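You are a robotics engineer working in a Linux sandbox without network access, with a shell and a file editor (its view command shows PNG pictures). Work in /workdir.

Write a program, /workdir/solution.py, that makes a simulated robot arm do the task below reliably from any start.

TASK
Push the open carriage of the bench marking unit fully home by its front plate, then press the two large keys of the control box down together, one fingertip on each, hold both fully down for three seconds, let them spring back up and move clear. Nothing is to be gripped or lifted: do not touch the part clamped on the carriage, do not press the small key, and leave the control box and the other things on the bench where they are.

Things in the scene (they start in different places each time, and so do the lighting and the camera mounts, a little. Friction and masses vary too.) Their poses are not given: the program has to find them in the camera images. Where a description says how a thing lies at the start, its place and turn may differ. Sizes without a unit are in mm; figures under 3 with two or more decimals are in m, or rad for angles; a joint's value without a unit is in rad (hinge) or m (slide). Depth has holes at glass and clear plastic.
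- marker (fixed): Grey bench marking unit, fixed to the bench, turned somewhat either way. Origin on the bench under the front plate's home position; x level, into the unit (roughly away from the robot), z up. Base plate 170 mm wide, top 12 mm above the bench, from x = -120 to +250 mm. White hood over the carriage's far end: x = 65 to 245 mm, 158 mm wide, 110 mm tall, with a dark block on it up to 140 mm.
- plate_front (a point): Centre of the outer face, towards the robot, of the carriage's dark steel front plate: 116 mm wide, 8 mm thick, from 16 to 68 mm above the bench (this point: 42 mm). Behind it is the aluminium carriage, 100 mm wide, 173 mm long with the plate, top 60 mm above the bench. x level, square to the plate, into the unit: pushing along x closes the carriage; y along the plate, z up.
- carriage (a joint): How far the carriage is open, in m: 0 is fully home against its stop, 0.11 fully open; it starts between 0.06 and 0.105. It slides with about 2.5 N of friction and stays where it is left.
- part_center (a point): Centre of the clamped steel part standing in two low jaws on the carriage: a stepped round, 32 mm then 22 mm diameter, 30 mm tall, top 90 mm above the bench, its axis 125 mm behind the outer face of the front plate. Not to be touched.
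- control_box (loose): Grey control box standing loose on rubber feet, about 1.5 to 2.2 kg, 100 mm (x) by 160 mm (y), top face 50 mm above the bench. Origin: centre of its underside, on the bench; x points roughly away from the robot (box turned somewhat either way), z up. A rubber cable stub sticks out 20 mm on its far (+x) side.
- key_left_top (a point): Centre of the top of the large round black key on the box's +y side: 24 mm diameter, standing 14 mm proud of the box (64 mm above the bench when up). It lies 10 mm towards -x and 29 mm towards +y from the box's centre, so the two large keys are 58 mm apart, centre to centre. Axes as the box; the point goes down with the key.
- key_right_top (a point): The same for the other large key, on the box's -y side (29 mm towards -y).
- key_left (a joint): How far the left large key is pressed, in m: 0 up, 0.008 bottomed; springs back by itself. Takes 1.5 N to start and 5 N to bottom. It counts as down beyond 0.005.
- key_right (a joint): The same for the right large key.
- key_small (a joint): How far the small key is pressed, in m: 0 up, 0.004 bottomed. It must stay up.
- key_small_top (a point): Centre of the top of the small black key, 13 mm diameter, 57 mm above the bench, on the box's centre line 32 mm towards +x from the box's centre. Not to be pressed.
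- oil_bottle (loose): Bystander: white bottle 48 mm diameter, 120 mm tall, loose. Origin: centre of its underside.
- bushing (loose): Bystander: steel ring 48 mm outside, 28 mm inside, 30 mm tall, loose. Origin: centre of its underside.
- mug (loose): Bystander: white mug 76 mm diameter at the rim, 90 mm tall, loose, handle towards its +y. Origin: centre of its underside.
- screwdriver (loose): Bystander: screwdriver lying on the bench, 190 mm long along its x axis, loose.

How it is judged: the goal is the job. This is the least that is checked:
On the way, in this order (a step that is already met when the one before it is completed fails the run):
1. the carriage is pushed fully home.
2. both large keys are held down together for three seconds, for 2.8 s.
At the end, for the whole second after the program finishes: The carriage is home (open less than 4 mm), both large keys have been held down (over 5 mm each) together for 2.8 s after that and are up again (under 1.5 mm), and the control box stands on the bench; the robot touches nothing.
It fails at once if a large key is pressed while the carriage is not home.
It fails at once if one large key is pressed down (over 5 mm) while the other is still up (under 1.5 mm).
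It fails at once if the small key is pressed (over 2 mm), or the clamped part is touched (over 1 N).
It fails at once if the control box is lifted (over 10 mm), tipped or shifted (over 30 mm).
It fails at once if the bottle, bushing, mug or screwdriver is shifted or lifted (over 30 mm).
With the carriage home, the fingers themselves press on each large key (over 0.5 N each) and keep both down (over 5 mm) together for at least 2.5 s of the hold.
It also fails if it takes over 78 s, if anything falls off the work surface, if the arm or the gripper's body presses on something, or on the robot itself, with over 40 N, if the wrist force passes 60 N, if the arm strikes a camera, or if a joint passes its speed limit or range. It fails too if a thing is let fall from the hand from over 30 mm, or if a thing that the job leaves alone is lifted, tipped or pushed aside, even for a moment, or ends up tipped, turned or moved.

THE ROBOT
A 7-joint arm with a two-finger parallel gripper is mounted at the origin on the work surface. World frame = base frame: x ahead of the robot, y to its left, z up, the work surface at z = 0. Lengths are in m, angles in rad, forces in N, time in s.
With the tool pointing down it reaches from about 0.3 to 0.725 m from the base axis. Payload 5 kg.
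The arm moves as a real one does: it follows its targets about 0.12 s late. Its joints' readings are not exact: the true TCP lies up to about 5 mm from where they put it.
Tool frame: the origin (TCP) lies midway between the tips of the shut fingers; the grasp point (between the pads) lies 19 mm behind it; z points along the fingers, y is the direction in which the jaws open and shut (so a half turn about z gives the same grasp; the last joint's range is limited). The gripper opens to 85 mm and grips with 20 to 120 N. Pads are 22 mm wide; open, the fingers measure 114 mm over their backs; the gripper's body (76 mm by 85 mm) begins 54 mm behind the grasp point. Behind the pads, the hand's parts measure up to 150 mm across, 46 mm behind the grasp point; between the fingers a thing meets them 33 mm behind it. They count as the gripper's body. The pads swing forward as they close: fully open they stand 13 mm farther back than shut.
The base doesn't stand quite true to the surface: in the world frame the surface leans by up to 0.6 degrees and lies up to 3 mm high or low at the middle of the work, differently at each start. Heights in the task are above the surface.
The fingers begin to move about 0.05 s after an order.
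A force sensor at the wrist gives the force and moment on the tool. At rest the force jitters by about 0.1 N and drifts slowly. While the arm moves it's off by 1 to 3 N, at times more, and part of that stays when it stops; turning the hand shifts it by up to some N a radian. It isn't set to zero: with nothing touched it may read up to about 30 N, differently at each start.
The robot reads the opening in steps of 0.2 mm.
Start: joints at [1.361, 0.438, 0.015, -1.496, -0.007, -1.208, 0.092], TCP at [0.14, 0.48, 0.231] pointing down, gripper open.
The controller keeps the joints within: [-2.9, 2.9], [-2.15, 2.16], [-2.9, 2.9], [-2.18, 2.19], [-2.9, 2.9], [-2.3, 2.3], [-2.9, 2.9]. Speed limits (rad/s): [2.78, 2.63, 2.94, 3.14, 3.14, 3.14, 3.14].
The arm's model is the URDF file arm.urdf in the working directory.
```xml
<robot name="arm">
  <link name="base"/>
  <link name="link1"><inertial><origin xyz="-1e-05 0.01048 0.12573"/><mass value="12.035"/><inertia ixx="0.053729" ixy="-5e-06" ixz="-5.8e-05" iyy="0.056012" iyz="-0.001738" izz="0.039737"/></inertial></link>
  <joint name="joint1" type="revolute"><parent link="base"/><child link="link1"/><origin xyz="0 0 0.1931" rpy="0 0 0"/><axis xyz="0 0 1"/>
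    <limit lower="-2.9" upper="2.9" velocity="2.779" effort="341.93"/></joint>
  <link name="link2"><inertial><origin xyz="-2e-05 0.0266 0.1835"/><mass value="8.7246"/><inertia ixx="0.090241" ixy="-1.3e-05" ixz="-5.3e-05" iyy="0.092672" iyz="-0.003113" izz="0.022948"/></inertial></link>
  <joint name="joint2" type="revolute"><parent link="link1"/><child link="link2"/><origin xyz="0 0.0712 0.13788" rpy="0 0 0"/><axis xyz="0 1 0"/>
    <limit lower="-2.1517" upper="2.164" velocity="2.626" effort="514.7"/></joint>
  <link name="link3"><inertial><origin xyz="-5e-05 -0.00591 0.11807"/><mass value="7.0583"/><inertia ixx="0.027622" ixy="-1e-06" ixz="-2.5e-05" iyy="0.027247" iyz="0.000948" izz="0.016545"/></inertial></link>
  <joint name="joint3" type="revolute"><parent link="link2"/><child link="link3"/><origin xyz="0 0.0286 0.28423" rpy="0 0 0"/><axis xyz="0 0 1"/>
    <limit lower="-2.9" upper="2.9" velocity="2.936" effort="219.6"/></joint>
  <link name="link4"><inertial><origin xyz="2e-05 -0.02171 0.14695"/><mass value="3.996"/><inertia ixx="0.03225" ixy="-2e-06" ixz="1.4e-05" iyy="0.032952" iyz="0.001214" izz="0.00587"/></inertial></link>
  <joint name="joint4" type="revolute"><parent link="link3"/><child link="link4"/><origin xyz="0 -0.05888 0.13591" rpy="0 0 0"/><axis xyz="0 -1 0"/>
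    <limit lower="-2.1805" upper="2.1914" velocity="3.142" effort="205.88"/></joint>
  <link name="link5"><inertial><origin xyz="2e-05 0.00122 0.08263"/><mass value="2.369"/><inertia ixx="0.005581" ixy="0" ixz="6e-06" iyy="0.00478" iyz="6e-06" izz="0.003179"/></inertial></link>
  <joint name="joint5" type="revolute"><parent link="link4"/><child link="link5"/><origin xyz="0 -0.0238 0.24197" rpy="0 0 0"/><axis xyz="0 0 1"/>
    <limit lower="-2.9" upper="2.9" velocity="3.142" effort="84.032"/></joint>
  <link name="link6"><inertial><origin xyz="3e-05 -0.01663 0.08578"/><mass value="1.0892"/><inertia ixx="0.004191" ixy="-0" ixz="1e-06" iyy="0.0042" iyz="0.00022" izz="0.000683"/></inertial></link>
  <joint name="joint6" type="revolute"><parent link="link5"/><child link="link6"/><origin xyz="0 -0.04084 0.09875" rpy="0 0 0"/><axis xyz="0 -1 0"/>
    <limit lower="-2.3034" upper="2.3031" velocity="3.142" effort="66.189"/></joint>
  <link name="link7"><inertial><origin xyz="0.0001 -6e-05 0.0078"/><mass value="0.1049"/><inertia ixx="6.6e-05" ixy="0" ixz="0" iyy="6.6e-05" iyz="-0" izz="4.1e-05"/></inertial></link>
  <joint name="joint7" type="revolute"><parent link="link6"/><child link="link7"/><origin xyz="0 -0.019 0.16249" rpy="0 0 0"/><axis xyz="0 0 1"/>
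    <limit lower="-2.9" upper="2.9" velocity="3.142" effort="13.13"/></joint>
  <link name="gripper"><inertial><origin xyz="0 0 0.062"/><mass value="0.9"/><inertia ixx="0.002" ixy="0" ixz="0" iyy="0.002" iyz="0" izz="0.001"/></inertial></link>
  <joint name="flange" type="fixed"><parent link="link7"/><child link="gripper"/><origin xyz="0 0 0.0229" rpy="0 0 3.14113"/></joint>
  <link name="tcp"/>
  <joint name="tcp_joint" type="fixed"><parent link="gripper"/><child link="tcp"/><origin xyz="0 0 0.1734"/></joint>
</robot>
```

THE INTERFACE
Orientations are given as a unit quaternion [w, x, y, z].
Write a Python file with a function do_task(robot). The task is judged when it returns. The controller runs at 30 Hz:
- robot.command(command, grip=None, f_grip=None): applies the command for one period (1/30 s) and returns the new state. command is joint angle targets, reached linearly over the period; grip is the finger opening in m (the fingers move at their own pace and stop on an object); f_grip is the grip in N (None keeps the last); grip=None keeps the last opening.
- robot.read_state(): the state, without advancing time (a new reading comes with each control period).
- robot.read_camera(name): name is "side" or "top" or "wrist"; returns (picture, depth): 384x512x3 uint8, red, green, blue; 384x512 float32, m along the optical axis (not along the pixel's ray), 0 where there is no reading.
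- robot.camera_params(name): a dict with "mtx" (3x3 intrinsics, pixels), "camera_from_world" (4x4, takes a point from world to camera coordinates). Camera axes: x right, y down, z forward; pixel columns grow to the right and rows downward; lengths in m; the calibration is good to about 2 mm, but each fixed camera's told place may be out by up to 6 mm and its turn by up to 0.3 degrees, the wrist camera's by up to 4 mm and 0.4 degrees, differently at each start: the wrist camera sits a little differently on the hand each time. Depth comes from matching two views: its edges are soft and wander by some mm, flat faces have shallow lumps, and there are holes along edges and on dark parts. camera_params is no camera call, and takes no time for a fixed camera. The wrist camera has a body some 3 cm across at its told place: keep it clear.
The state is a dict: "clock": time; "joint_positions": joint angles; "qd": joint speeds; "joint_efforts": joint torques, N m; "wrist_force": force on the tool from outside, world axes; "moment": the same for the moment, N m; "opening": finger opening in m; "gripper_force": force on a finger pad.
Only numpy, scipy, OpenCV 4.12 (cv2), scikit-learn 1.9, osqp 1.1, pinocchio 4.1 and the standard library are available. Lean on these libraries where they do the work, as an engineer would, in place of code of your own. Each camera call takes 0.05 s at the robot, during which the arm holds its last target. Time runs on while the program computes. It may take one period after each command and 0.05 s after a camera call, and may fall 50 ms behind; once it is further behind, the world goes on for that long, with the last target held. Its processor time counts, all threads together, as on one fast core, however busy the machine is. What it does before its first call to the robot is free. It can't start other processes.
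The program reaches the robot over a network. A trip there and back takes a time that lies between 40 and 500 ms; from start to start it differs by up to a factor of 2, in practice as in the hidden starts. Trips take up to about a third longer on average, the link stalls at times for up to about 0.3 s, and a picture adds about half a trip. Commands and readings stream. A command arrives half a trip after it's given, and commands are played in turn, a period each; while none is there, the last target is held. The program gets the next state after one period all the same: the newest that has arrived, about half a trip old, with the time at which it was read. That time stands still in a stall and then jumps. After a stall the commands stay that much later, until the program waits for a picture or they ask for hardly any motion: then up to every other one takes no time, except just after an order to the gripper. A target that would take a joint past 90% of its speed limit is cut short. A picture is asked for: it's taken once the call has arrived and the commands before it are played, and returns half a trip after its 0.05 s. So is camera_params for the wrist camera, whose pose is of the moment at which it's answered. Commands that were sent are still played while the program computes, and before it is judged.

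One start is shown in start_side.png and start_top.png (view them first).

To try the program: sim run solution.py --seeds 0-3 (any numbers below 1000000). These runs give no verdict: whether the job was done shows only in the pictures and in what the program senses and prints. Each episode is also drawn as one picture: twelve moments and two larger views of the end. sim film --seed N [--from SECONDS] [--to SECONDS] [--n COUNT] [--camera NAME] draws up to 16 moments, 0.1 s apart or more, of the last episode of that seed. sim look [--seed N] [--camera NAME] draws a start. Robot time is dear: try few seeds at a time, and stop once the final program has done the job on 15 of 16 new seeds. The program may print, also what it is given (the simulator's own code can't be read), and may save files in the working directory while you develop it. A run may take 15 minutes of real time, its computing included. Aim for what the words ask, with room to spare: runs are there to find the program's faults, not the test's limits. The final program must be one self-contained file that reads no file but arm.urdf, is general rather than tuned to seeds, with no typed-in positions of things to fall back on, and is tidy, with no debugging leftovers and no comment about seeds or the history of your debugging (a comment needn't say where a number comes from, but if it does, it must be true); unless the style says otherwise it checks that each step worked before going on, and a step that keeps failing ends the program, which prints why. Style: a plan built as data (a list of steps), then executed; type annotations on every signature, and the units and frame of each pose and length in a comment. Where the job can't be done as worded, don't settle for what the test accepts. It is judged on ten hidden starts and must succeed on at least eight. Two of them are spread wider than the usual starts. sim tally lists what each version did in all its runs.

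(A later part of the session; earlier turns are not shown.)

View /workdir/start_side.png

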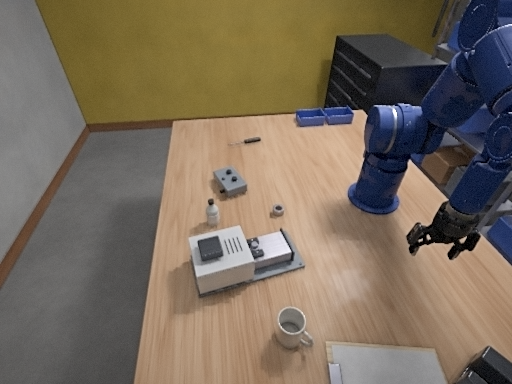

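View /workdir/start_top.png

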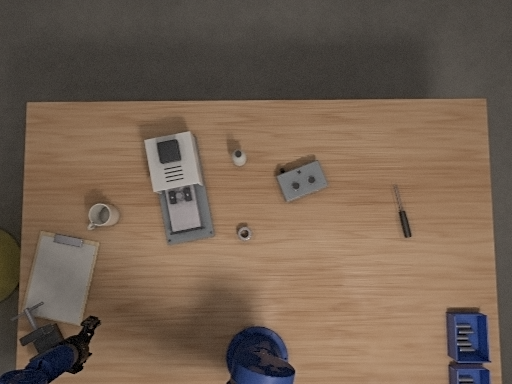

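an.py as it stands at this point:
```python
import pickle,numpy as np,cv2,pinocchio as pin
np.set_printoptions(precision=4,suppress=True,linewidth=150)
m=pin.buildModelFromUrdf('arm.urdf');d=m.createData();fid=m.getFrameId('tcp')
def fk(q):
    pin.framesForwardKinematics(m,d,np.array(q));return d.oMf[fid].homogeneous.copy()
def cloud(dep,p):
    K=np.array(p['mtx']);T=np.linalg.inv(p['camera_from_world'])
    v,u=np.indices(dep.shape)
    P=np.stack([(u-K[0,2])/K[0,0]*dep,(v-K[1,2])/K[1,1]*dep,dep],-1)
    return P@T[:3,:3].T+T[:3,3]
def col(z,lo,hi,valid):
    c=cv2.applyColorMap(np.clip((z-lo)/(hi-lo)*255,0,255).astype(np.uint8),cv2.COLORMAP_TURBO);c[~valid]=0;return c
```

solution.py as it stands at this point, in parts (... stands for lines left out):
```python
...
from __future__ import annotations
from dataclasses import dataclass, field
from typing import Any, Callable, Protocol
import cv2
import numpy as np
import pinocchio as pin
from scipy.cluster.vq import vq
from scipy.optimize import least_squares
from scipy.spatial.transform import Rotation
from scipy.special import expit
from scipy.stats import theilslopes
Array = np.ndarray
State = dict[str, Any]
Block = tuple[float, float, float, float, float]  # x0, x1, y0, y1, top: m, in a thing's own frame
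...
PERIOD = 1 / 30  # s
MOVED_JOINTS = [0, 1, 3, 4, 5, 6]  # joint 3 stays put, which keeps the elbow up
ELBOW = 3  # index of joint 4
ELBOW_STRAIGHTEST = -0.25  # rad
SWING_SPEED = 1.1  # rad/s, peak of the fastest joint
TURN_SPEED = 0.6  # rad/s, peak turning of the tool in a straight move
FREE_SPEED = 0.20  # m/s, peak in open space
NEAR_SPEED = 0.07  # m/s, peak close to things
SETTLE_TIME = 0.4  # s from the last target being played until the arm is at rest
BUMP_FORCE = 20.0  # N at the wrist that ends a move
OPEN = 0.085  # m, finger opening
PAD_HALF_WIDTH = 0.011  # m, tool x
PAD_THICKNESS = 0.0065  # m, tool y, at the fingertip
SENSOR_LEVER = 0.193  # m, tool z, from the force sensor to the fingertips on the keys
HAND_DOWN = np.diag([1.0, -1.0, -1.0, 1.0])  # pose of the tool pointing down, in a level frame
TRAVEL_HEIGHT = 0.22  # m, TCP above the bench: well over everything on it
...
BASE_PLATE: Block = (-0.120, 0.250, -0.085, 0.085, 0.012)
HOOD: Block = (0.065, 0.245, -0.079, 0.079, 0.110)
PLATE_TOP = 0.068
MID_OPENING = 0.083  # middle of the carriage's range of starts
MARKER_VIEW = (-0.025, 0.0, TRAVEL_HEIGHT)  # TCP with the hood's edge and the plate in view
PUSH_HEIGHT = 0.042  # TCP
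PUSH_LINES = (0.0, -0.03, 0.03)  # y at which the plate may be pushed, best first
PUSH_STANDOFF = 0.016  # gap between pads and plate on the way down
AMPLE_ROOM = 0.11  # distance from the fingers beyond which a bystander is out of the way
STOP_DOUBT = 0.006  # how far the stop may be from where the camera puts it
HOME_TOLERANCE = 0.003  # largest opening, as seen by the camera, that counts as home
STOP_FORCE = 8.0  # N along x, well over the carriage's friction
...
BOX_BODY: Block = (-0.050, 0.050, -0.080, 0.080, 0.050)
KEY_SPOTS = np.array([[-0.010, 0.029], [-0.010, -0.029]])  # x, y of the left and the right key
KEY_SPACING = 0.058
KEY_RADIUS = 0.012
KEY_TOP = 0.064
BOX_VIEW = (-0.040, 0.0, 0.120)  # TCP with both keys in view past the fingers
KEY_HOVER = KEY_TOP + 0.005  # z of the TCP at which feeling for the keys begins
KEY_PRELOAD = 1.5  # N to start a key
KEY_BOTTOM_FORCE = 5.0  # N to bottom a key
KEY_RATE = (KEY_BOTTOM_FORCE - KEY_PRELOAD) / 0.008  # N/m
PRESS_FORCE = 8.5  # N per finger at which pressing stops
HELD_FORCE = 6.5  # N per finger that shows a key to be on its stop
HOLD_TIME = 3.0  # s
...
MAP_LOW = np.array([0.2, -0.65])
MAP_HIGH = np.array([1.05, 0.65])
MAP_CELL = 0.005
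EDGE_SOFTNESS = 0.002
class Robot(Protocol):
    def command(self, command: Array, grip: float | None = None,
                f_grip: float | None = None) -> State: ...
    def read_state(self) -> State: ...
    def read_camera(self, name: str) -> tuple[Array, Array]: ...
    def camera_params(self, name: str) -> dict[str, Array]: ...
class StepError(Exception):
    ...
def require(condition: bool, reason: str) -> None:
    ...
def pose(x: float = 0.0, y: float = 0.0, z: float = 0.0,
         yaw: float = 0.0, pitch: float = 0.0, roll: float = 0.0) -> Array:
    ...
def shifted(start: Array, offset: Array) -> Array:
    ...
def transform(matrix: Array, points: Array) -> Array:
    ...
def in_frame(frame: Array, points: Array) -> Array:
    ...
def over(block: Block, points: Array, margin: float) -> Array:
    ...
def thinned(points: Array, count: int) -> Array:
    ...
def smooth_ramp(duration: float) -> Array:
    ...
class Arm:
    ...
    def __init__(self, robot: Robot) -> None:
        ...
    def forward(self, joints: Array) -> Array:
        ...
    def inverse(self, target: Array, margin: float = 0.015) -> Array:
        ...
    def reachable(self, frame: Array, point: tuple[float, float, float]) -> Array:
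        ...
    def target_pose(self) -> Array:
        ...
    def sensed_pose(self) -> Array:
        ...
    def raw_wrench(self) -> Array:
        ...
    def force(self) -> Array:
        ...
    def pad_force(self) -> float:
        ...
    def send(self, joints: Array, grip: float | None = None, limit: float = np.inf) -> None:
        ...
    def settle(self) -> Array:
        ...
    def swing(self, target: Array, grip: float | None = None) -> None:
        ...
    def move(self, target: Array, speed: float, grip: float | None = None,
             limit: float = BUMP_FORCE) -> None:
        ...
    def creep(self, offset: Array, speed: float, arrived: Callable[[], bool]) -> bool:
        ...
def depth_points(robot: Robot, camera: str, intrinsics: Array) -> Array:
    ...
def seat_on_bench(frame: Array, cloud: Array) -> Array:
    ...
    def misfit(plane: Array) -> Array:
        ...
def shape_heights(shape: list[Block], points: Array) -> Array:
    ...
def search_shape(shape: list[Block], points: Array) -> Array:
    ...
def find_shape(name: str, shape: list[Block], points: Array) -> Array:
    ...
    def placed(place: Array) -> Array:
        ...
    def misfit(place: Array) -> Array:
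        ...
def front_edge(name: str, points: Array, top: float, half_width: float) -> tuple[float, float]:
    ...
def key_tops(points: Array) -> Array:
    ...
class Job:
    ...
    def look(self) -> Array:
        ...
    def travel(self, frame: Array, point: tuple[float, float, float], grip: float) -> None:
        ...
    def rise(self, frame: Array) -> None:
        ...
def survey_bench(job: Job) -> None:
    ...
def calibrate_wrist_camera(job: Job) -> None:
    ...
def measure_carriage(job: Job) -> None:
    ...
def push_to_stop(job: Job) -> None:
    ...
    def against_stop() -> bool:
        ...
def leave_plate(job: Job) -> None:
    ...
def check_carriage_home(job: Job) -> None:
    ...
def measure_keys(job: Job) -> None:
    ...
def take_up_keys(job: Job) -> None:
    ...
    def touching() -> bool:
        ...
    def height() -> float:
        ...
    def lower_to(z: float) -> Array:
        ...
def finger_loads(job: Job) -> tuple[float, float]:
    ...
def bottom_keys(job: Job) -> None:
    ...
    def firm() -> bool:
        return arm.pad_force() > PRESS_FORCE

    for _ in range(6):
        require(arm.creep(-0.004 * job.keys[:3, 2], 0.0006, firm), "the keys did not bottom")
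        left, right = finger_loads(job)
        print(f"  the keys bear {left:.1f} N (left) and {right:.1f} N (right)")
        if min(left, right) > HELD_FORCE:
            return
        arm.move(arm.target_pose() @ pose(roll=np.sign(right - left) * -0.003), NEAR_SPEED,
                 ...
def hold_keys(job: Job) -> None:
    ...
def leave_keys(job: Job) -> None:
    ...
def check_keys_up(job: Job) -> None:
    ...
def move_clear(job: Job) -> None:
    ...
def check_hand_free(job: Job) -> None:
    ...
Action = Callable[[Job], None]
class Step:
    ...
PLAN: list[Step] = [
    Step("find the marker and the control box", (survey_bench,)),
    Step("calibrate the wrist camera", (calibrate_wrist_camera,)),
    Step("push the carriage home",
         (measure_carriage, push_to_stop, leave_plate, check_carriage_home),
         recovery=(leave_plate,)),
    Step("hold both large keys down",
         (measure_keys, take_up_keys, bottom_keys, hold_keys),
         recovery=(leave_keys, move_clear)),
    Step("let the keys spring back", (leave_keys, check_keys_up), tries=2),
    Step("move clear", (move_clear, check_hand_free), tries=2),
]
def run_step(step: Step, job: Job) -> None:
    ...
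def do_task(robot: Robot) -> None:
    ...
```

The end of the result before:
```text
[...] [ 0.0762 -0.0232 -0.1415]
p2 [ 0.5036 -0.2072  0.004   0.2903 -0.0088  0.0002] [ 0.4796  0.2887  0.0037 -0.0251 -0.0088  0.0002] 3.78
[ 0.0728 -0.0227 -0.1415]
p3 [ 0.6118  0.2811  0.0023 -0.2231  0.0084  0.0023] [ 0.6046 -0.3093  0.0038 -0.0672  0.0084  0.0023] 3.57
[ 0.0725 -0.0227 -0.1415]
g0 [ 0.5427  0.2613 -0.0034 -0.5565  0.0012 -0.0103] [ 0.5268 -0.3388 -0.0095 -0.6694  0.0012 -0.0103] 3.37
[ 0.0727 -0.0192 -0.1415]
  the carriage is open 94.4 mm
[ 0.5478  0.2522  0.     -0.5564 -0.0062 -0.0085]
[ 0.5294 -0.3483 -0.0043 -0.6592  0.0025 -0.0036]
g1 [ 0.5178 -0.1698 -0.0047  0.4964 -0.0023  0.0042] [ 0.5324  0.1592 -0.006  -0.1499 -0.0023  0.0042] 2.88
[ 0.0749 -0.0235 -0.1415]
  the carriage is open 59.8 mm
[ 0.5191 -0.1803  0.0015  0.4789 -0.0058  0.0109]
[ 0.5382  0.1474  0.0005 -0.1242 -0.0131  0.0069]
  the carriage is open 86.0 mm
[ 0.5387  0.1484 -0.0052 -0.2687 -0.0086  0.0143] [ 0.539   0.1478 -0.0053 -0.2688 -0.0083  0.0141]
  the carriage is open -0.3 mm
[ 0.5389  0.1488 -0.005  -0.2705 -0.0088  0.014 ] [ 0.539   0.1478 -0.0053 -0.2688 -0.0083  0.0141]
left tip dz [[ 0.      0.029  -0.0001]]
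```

```bash
cd /workdir; python3 - <<'E'
s=open('solution.py').read()
s=s.replace("pose(roll=np.sign(right - left) * -0.003)","pose(roll=0.003 * np.sign(left - right))")
open('solution.py','w').write(s)
E
OMP_NUM_THREADS=1 OPENBLAS_NUM_THREADS=1 python3 -m cProfile -s cumtime off.py | grep -E "^p|^g|solution|matchT|dilate" | head -24
```

```bash
cd /workdir; sim run solution.py --seeds 14-15
```

```text
p0 [ 0.4743 -0.2212 -0.0047  0.487   0.0104 -0.0048] [ 0.5838  0.2917 -0.0033 -0.432   0.0104 -0.0048] 3.03
p1 [ 0.5457  0.2211  0.0039 -0.1632 -0.0043 -0.008 ] [ 0.6382 -0.1327  0.0014 -0.2068 -0.0043 -0.008 ] 2.88
p2 [ 0.5036 -0.2072  0.004   0.2903 -0.0088  0.0002] [ 0.4796  0.2887  0.0037 -0.0251 -0.0088  0.0002] 2.55
p3 [ 0.6118  0.2811  0.0023 -0.2231  0.0084  0.0023] [ 0.6046 -0.3093  0.0038 -0.0672  0.0084  0.0023] 2.31
g0 [ 0.5427  0.2613 -0.0034 -0.5565  0.0012 -0.0103] [ 0.5268 -0.3388 -0.0095 -0.6694  0.0012 -0.0103] 2.24
g1 [ 0.5178 -0.1698 -0.0047  0.4964 -0.0023  0.0042] [ 0.5324  0.1592 -0.006  -0.1499 -0.0023  0.0042] 2.24
        6    0.065    0.011   15.248    2.541 solution.py:404(survey_bench)
       12    0.005    0.000   14.664    1.222 solution.py:321(find_shape)
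       12    0.077    0.006   14.241    1.187 solution.py:301(search_shape)
      372   13.648    0.037   13.648    0.037 {matchTemplate}
        1    0.000    0.000    1.935    1.935 solution.py:1(<module>)
      854    0.284    0.000    0.367    0.000 solution.py:291(shape_heights)
       19    0.195    0.010    0.356    0.019 solution.py:269(depth_points)
        4    0.012    0.003    0.351    0.088 solution.py:441(measure_carriage)
      906    0.332    0.000    0.332    0.000 solution.py:126(in_frame)
       20    0.306    0.015    0.306    0.015 solution.py:122(transform)
        7    0.022    0.003    0.242    0.035 solution.py:420(calibrate_wrist_camera)
       12    0.030    0.003    0.208    0.017 solution.py:277(seat_on_bench)
      482    0.006    0.000    0.207    0.000 solution.py:326(misfit)
        6    0.001    0.000    0.103    0.017 solution.py:386(look)
      910    0.070    0.000    0.099    0.000 solution.py:108(pose)
        2    0.000    0.000    0.082    0.041 solution.py:496(measure_keys)
      506    0.001    0.000    0.041    0.000 solution.py:323(placed)
       28    0.023    0.001    0.023    0.001 solution.py:131(over)
```

```text
seed 14: ran (47.38 s, 0.86 s of it while the program computed)
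  peaks (forces smoothed over 0.04 s; joint_speed as a share of its limit): {'wrist_N': 33.62, 'joint_speed': 0.4}
  printed:
      0.0 s: find the marker and the control box
      0.0 s: calibrate the wrist camera
      0.0 s: push the carriage home
      the carriage is open 59.7 mm
      the stop was met with 8 N, +0.0 mm from where the camera put it
      the carriage is open -0.8 mm
     20.1 s: hold both large keys down
      the keys bear 6.0 N (left) and 11.2 N (right)
      the keys bear 12.1 N (left) and 19.4 N (right)
     40.9 s: let the keys spring back
      the keys are within 0.3 mm of up and 0.8 mm of where they were
     44.2 s: move clear
     46.0 s: done
seed 15: ran (48.49 s, 1.35 s of it while the program computed)
  peaks (forces smoothed over 0.04 s; joint_speed as a share of its limit): {'wrist_N': 31.12, 'joint_speed': 0.4}
  printed:
      0.0 s: find the marker and the control box
      0.0 s: calibrate the wrist camera
      0.0 s: push the carriage home
      the carriage is open 94.9 mm
      the stop was met with 9 N, -1.4 mm from where the camera put it
      the carriage is open -0.3 mm
     19.7 s: hold both large keys down
      the keys bear 6.4 N (left) and 12.8 N (right)
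      the keys bear 6.2 N (left) and 12.7 N (right)
      the keys bear 12.0 N (left) and 17.0 N (right)
     42.0 s: let the keys spring back
      the keys are within 0.1 mm of up and 0.8 mm of where they were
     45.4 s: move clear
     47.1 s: done
seed 14 drawn, picture: /workdir/pics/film_9_14.png
seed 15 drawn, picture: /workdir/pics/film_9_15.png
2 run
```

View /workdir/pics/film_9_15.png

```bash
cd /workdir; cat > devtail.py <<'E'


import pickle, os
_do = do_task
_Job = Job
class Rec:
    def __init__(s, r): s.r = r; s.log = []; s.pics = []
    def command(s, q, grip=None):
        st = s.r.command(q, grip=grip); s.log.append((q.copy(), st)); return st
    def read_state(s): return s.r.read_state()
    def camera_params(s, n): return s.r.camera_params(n)
    def read_camera(s, n):
        p = s.r.read_camera(n); s.pics.append((n, p, s.r.read_state())); return p
_hold = hold_keys
def hold_dev(job):
    P = in_frame(job.keys, transform(job.arm.sensed_pose() @ job.mount, depth_points(job.arm.robot, 'wrist', job.intrinsics)))
    top = P[(abs(P[:, 2] - .05) < .003) & (abs(P[:, 0]) < .03) & (abs(P[:, 1]) < .07)]
    c = np.linalg.lstsq(np.c_[top[:, :2], np.ones(len(top))], top[:, 2], rcond=None)[0]
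    for y in (.029, -.029):
        Q = P[(np.hypot(P[:, 0], P[:, 1] - y) < .009) & (P[:, 2] < .06)]
        print('   DEV key down by', round(14 - np.percentile(Q[:, 2] - np.c_[Q[:, :2], np.ones(len(Q))] @ c, 40) * 1e3, 2))
    _hold(job)
PLAN[3] = Step(PLAN[3].name, PLAN[3].actions[:-1] + (hold_dev,), PLAN[3].recovery)
def do_task(robot):
    global Job
    r = Rec(robot); jobs = []
    def mk(a): jobs.append(_Job(a)); return jobs[0]
    Job = mk
    try: _do(r)
    finally:
        n = len([f for f in os.listdir('data') if f.startswith('r')])
        print('saved', n)
        pickle.dump(dict(log=r.log, pics=r.pics, job={k: v for k, v in vars(jobs[0]).items() if k != 'arm'}), open(f'data/r{n}.pkl', 'wb'))
E
cat solution.py devtail.py > dev.py; sim run dev.py --seeds 3-4; cat > pl.py <<'E'
from an import *
import sys
np.set_printoptions(precision=2)
o=pickle.load(open(f'data/r{sys.argv[1]}.pkl','rb'));K=o['job']['keys'];Ki=np.linalg.inv(K);w0=o['job']['sprung']
for q,s in o['log'][::5]:
    A=Ki@fk(q);B=Ki@fk(s['joint_positions'])
    if np.hypot(*A[:2,3])<.01 and A[2,3]<.07:
        f,mo=(np.r_[s['wrist_force'],s['moment']]-w0).reshape(2,3)@K[:3,:3];e=(mo[0]-.193*f[1])/.058;g=s['gripper_force']
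        print('%.2f cmd %.2f %.2f'%(s['clock'],A[2,3]*1e3,A[2,1]*58),B[:3,3]*1e3,'tilt %.2f'%(B[2,1]*58),f,'%.2f  L %.1f R %.1f'%(g,g+e,g-e))
E
python3 pl.py 0
```

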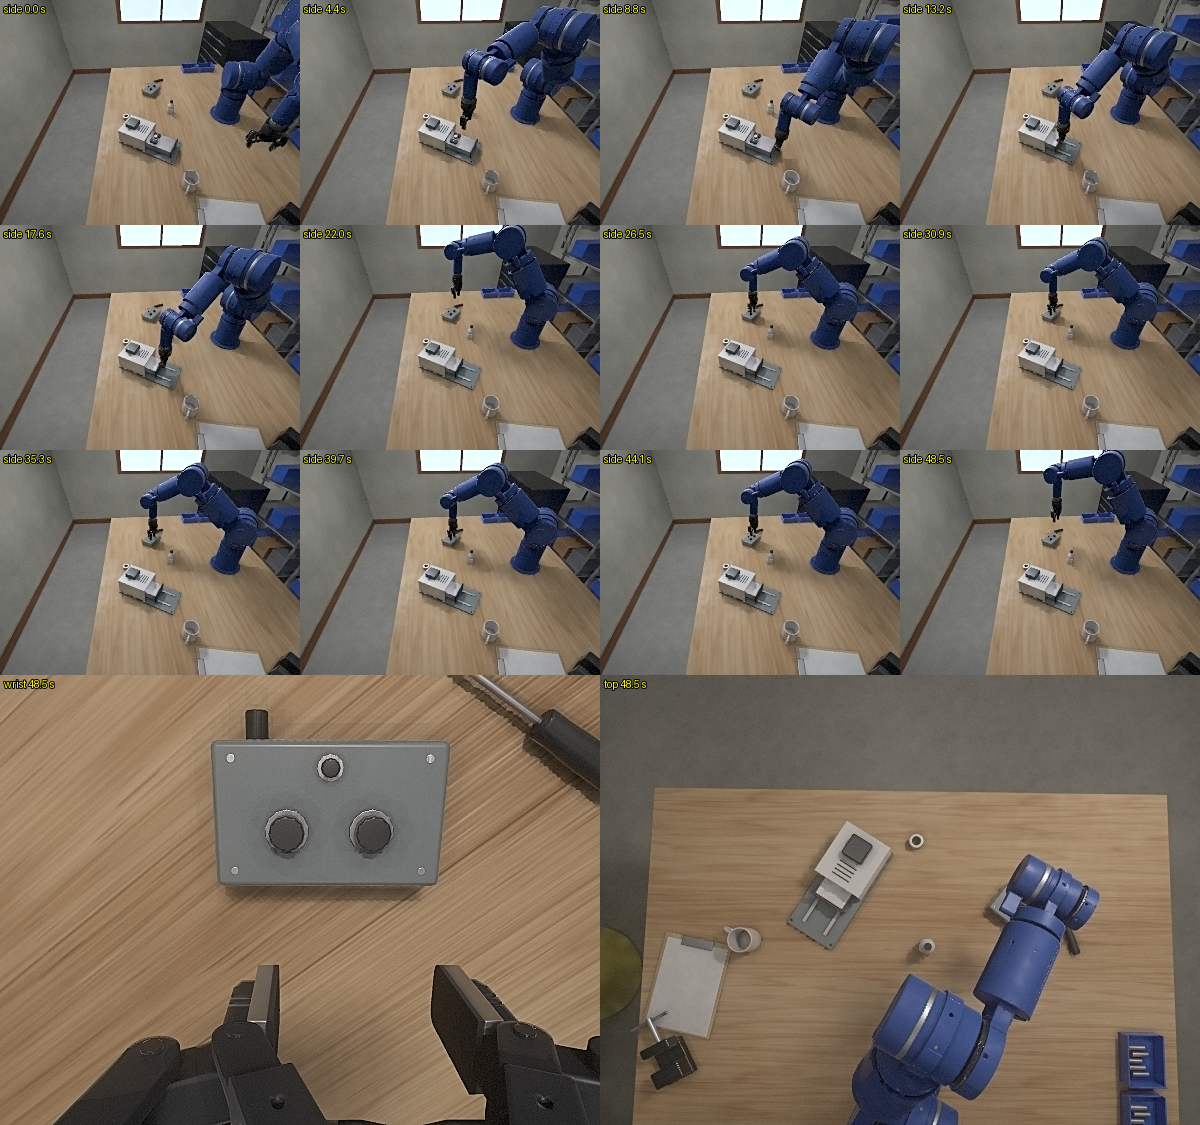

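```text
seed 3: ran (50.17 s, 1.12 s of it while the program computed)
  peaks (forces smoothed over 0.04 s; joint_speed as a share of its limit): {'wrist_N': 31.54, 'joint_speed': 0.4}
  printed:
      0.0 s: find the marker and the control box
      0.0 s: calibrate the wrist camera
      0.0 s: push the carriage home
      the carriage is open 85.2 mm
      the stop was met with 12 N, +0.6 mm from where the camera put it
      the carriage is open -1.1 mm
     22.6 s: hold both large keys down
      the keys bear 10.6 N (left) and 20.3 N (right)
       DEV key down by 8.16
       DEV key down by 8.31
     43.4 s: let the keys spring back
      the keys are within 0.2 mm of up and 0.5 mm of where they were
     46.8 s: move clear
     48.7 s: done
    saved 1
seed 4: ran (40.62 s, 0.87 s of it while the program computed)
  peaks (forces smoothed over 0.04 s; joint_speed as a share of its limit): {'wrist_N': 21.0, 'joint_speed': 0.39}
  printed:
      0.0 s: find the marker and the control box
      0.0 s: calibrate the wrist camera
      0.0 s: push the carriage home
      the carriage is open 81.8 mm
      the stop was met with 12 N, -2.1 mm from where the camera put it
      the carriage is open 0.1 mm
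     17.6 s: hold both large keys down
      the keys bear 7.5 N (left) and 13.2 N (right)
       DEV key down by 8.18
       DEV key down by 8.19
     34.3 s: let the keys spring back
      the keys are within 0.0 mm of up and 0.7 mm of where they were
     37.5 s: move clear
     39.2 s: done
    saved 0
seed 3 drawn, picture: /workdir/pics/film_11_3.png
seed 4 drawn, picture: /workdir/pics/film_11_4.png
2 run
23.37 cmd 69.70 -0.00 [ 1.96 -0.75 77.41] tilt 0.09 [ 1.56 -1.13 -9.55] 0.00  L -0.6 R 0.6
23.63 cmd 69.00 -0.00 [ 0.21  0.13 69.1 ] tilt -0.01 [ 1.53 -0.98 -9.87] 0.00  L -1.0 R 1.0
23.80 cmd 69.00 -0.00 [ 0.32  0.08 68.9 ] tilt 0.00 [ 1.27 -1.24 -8.94] 0.00  L -0.3 R 0.3
23.98 cmd 69.00 -0.00 [ 0.07  0.18 68.63] tilt -0.01 [ 1.18 -1.15 -9.27] 0.00  L -0.3 R 0.3
24.12 cmd 68.70 -0.00 [ 0.03  0.24 68.62] tilt -0.02 [ 1.16 -1.13 -9.  ] 0.00  L -0.6 R 0.6
24.30 cmd 68.20 -0.00 [ 0.03  0.22 68.48] tilt -0.01 [ 1.17 -1.01 -9.01] 0.00  L -1.1 R 1.1
24.46 cmd 67.70 -0.00 [ 0.07  0.2  68.33] tilt -0.00 [ 1.28 -0.86 -9.16] 0.00  L -1.2 R 1.2
24.63 cmd 67.20 -0.00 [ 0.23  0.15 68.2 ] tilt 0.01 [ 1.14 -0.94 -9.31] 0.00  L -1.1 R 1.1
24.80 cmd 66.70 -0.00 [ 0.36  0.13 68.05] tilt 0.02 [ 1.52 -0.81 -8.97] 0.00  L -1.6 R 1.6
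24.97 cmd 66.20 -0.00 [ 0.5   0.09 67.91] tilt 0.03 [ 1.26 -1.12 -9.29] 0.00  L -0.5 R 0.5
25.13 cmd 65.70 -0.00 [ 0.17  0.19 66.53] tilt 0.00 [ 1.98 -0.61 -9.21] 0.00  L -2.1 R 2.1
25.30 cmd 65.20 -0.00 [ 0.    0.28 65.6 ] tilt -0.01 [ 1.38 -0.89 -9.38] 0.00  L -1.3 R 1.3
25.47 cmd 64.70 -0.00 [ 0.17  0.29 65.4 ] tilt -0.01 [ 1.25 -1.18 -9.29] 0.00  L -0.4 R 0.4
25.63 cmd 64.20 -0.00 [ 0.17  0.27 64.91] tilt -0.00 [ 1.44 -0.96 -7.92] 0.66  L -0.9 R 2.2
25.80 cmd 63.82 -0.00 [ 0.18  0.29 64.54] tilt -0.01 [ 0.84 -0.68 -6.13] 1.46  L 0.3 R 2.6
25.98 cmd 62.79 -0.00 [ 0.17  0.28 64.1 ] tilt -0.01 [ 0.71 -0.74 -5.42] 1.65  L 0.7 R 2.6
26.13 cmd 62.41 -0.00 [ 0.17  0.2  63.23] tilt 0.00 [ 0.99  0.53 -4.82] 2.03  L -0.1 R 4.1
26.43 cmd 62.41 -0.00 [ 0.16  0.27 62.41] tilt 0.01 [ 1.8   1.49 -4.62] 2.37  L 1.4 R 3.4
26.59 cmd 62.41 -0.00 [ 0.13  0.28 62.38] tilt 0.00 [ 1.87  1.48 -4.53] 2.37  L 1.4 R 3.4
26.75 cmd 62.39 -0.00 [ 0.14  0.24 62.41] tilt 0.01 [ 1.69  1.42 -4.51] 2.38  L 1.3 R 3.4
26.92 cmd 62.03 -0.00 [ 0.14  0.25 62.38] tilt 0.00 [ 1.79  1.43 -4.53] 2.38  L 1.4 R 3.4
27.09 cmd 61.14 -0.00 [ 0.16  0.25 62.31] tilt 0.01 [ 1.29  1.57 -4.22] 2.42  L 1.3 R 3.6
27.26 cmd 59.90 -0.00 [ 0.19  0.26 61.77] tilt 0.01 [ 0.81  1.62 -3.27] 2.68  L 1.4 R 3.9
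27.42 cmd 58.65 -0.00 [ 0.16  0.25 60.24] tilt 0.01 [ 1.    1.15 -2.3 ] 3.34  L 1.7 R 5.0
27.58 cmd 57.77 -0.00 [ 0.16  0.29 59.04] tilt 0.00 [ 0.47  0.7  -0.95] 3.85  L 2.9 R 4.8
27.75 cmd 57.41 -0.00 [ 0.2   0.32 58.11] tilt 0.00 [ 0.36  0.06 -0.38] 4.26  L 4.4 R 4.2
28.02 cmd 57.38 -0.00 [ 0.22  0.32 57.57] tilt 0.00 [ 0.03  0.12 -0.02] 4.49  L 4.1 R 4.8
28.19 cmd 57.38 -0.00 [ 0.17  0.29 57.53] tilt 0.01 [0.06 0.01 0.04] 4.49  L 4.5 R 4.5
28.32 cmd 57.38 -0.00 [ 0.18  0.36 57.53] tilt 0.00 [-0.01 -0.06 -0.08] 4.49  L 4.7 R 4.3
28.52 cmd 57.34 -0.00 [ 0.22  0.33 57.55] tilt 0.00 [-0.02 -0.01  0.03] 4.49  L 4.5 R 4.5
28.70 cmd 57.24 -0.00 [ 0.15  0.31 57.51] tilt 0.00 [ 0.02 -0.03  0.16] 4.49  L 4.6 R 4.4
28.86 cmd 57.14 -0.00 [ 0.23  0.32 57.55] tilt 0.00 [-0.02  0.01  0.12] 4.49  L 4.5 R 4.5
29.02 cmd 57.04 -0.00 [ 0.22  0.32 57.56] tilt 0.00 [-0.02  0.02 -0.03] 4.49  L 4.4 R 4.6
29.19 cmd 56.94 -0.00 [ 0.2   0.31 57.56] tilt 0.00 [-0.09 -0.04  0.07] 4.49  L 4.6 R 4.4
29.36 cmd 56.84 -0.00 [ 0.19  0.33 57.54] tilt 0.00 [0.01 0.19 0.03] 4.49  L 3.8 R 5.1
29.52 cmd 56.74 -0.00 [ 0.18  0.29 57.56] tilt 0.01 [-0.05 -0.09 -0.06] 4.49  L 4.7 R 4.3
29.68 cmd 56.64 -0.00 [ 0.22  0.3  57.55] tilt 0.00 [-0.    0.17  0.04] 4.49  L 4.1 R 4.9
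29.86 cmd 56.54 -0.00 [ 0.16  0.28 57.53] tilt 0.01 [-0.14  0.02  0.01] 4.49  L 4.4 R 4.5
30.02 cmd 56.44 -0.00 [ 0.24  0.33 57.38] tilt 0.01 [-1.46  0.16  0.33] 4.58  L 5.8 R 3.3
30.19 cmd 56.34 -0.00 [ 0.24  0.35 57.26] tilt 0.01 [-0.95  0.38  0.37] 4.61  L 4.1 R 5.2
30.36 cmd 56.24 -0.00 [ 0.2   0.33 57.23] tilt 0.01 [-0.9   0.59  0.22] 4.61  L 3.5 R 5.7
30.52 cmd 56.14 -0.00 [ 0.22  0.29 57.28] tilt 0.01 [-0.77  0.39  0.12] 4.61  L 4.0 R 5.2
30.68 cmd 56.04 -0.00 [ 0.16  0.31 56.67] tilt 0.00 [-1.56  1.21  7.66] 8.29  L 5.2 R 11.4
30.98 cmd 56.02 -0.00 [ 0.22  0.32 56.64] tilt 0.01 [-1.13  1.37 11.44] 10.35  L 7.3 R 13.4
31.13 cmd 56.02 -0.00 [ 0.2   0.3  56.69] tilt 0.01 [-1.04  1.41 11.44] 10.35  L 7.2 R 13.5
31.48 cmd 56.02 -0.00 [ 0.23  0.29 56.69] tilt 0.01 [-1.07  1.32 11.55] 10.35  L 7.5 R 13.2
31.64 cmd 56.02 -0.00 [ 0.21  0.3  56.7 ] tilt 0.01 [-1.2   1.29 11.44] 10.35  L 7.6 R 13.1
31.80 cmd 56.02 -0.00 [ 0.22  0.31 56.64] tilt 0.01 [-1.09  1.33 11.16] 10.35  L 7.6 R 13.1
31.97 cmd 56.02 -0.00 [ 0.18  0.3  56.63] tilt 0.00 [-1.13  1.16 11.5 ] 10.35  L 8.0 R 12.7
32.13 cmd 56.02 -0.00 [ 0.2   0.31 56.67] tilt 0.01 [-1.25  1.35 11.29] 10.35  L 7.2 R 13.5
32.29 cmd 56.02 -0.00 [ 0.25  0.33 56.71] tilt 0.01 [-1.27  1.3  11.42] 10.35  L 7.6 R 13.1
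32.46 cmd 56.02 -0.00 [ 0.2   0.25 56.68] tilt 0.01 [-1.1   1.38 11.44] 10.35  L 7.4 R 13.3
32.63 cmd 56.02 -0.00 [ 0.2   0.32 56.66] tilt 0.00 [-1.16  1.39 11.28] 10.35  L 7.3 R 13.4
32.80 cmd 56.02 -0.00 [ 0.22  0.36 56.66] tilt 0.00 [-1.17  1.4  11.37] 10.35  L 7.2 R 13.5
32.97 cmd 56.02 -0.00 [ 0.21  0.29 56.66] tilt 0.01 [-1.21  1.36 11.43] 10.35  L 7.6 R 13.1
33.13 cmd 56.02 -0.00 [ 0.17  0.26 56.66] tilt 0.01 [-1.03  1.25 11.32] 10.35  L 7.8 R 12.9
33.30 cmd 56.02 -0.00 [ 0.21  0.29 56.68] tilt 0.01 [-1.13  1.29 11.55] 10.35  L 7.7 R 13.0
33.47 cmd 56.02 -0.00 [ 0.23  0.33 56.64] tilt 0.00 [-1.22  1.28 11.39] 10.35  L 7.7 R 13.0
33.62 cmd 56.02 -0.00 [ 0.22  0.31 56.7 ] tilt 0.01 [-1.19  1.28 11.23] 10.35  L 7.7 R 13.0
33.80 cmd 56.02 -0.00 [ 0.21  0.31 56.67] tilt 0.01 [-1.3   1.36 11.42] 10.35  L 7.4 R 13.3
33.84 cmd 56.02 -0.00 [ 0.21  0.32 56.66] tilt 0.01 [-1.14  1.32 11.3 ] 10.35  L 7.5 R 13.2
34.13 cmd 56.02 -0.00 [ 0.21  0.29 56.67] tilt 0.01 [-1.34  1.34 11.36] 10.35  L 7.4 R 13.3
34.30 cmd 56.03 -0.00 [ 0.2   0.29 56.68] tilt 0.01 [-1.3   1.14 11.4 ] 10.35  L 8.2 R 12.5
34.47 cmd 56.64 -0.00 [ 0.2   0.33 56.66] tilt 0.01 [-1.21  1.34 11.19] 10.35  L 7.5 R 13.2
34.63 cmd 59.12 -0.00 [ 0.22  0.28 56.69] tilt 0.01 [-1.13  1.24 11.47] 10.35  L 7.8 R 12.9
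34.80 cmd 63.54 -0.00 [ 0.2   0.29 56.67] tilt 0.01 [-1.18  1.37 11.4 ] 10.35  L 7.6 R 13.1
34.97 cmd 69.09 -0.00 [ 0.2   0.33 56.68] tilt 0.00 [-0.06  0.57 10.99] 10.27  L 8.7 R 11.9
```

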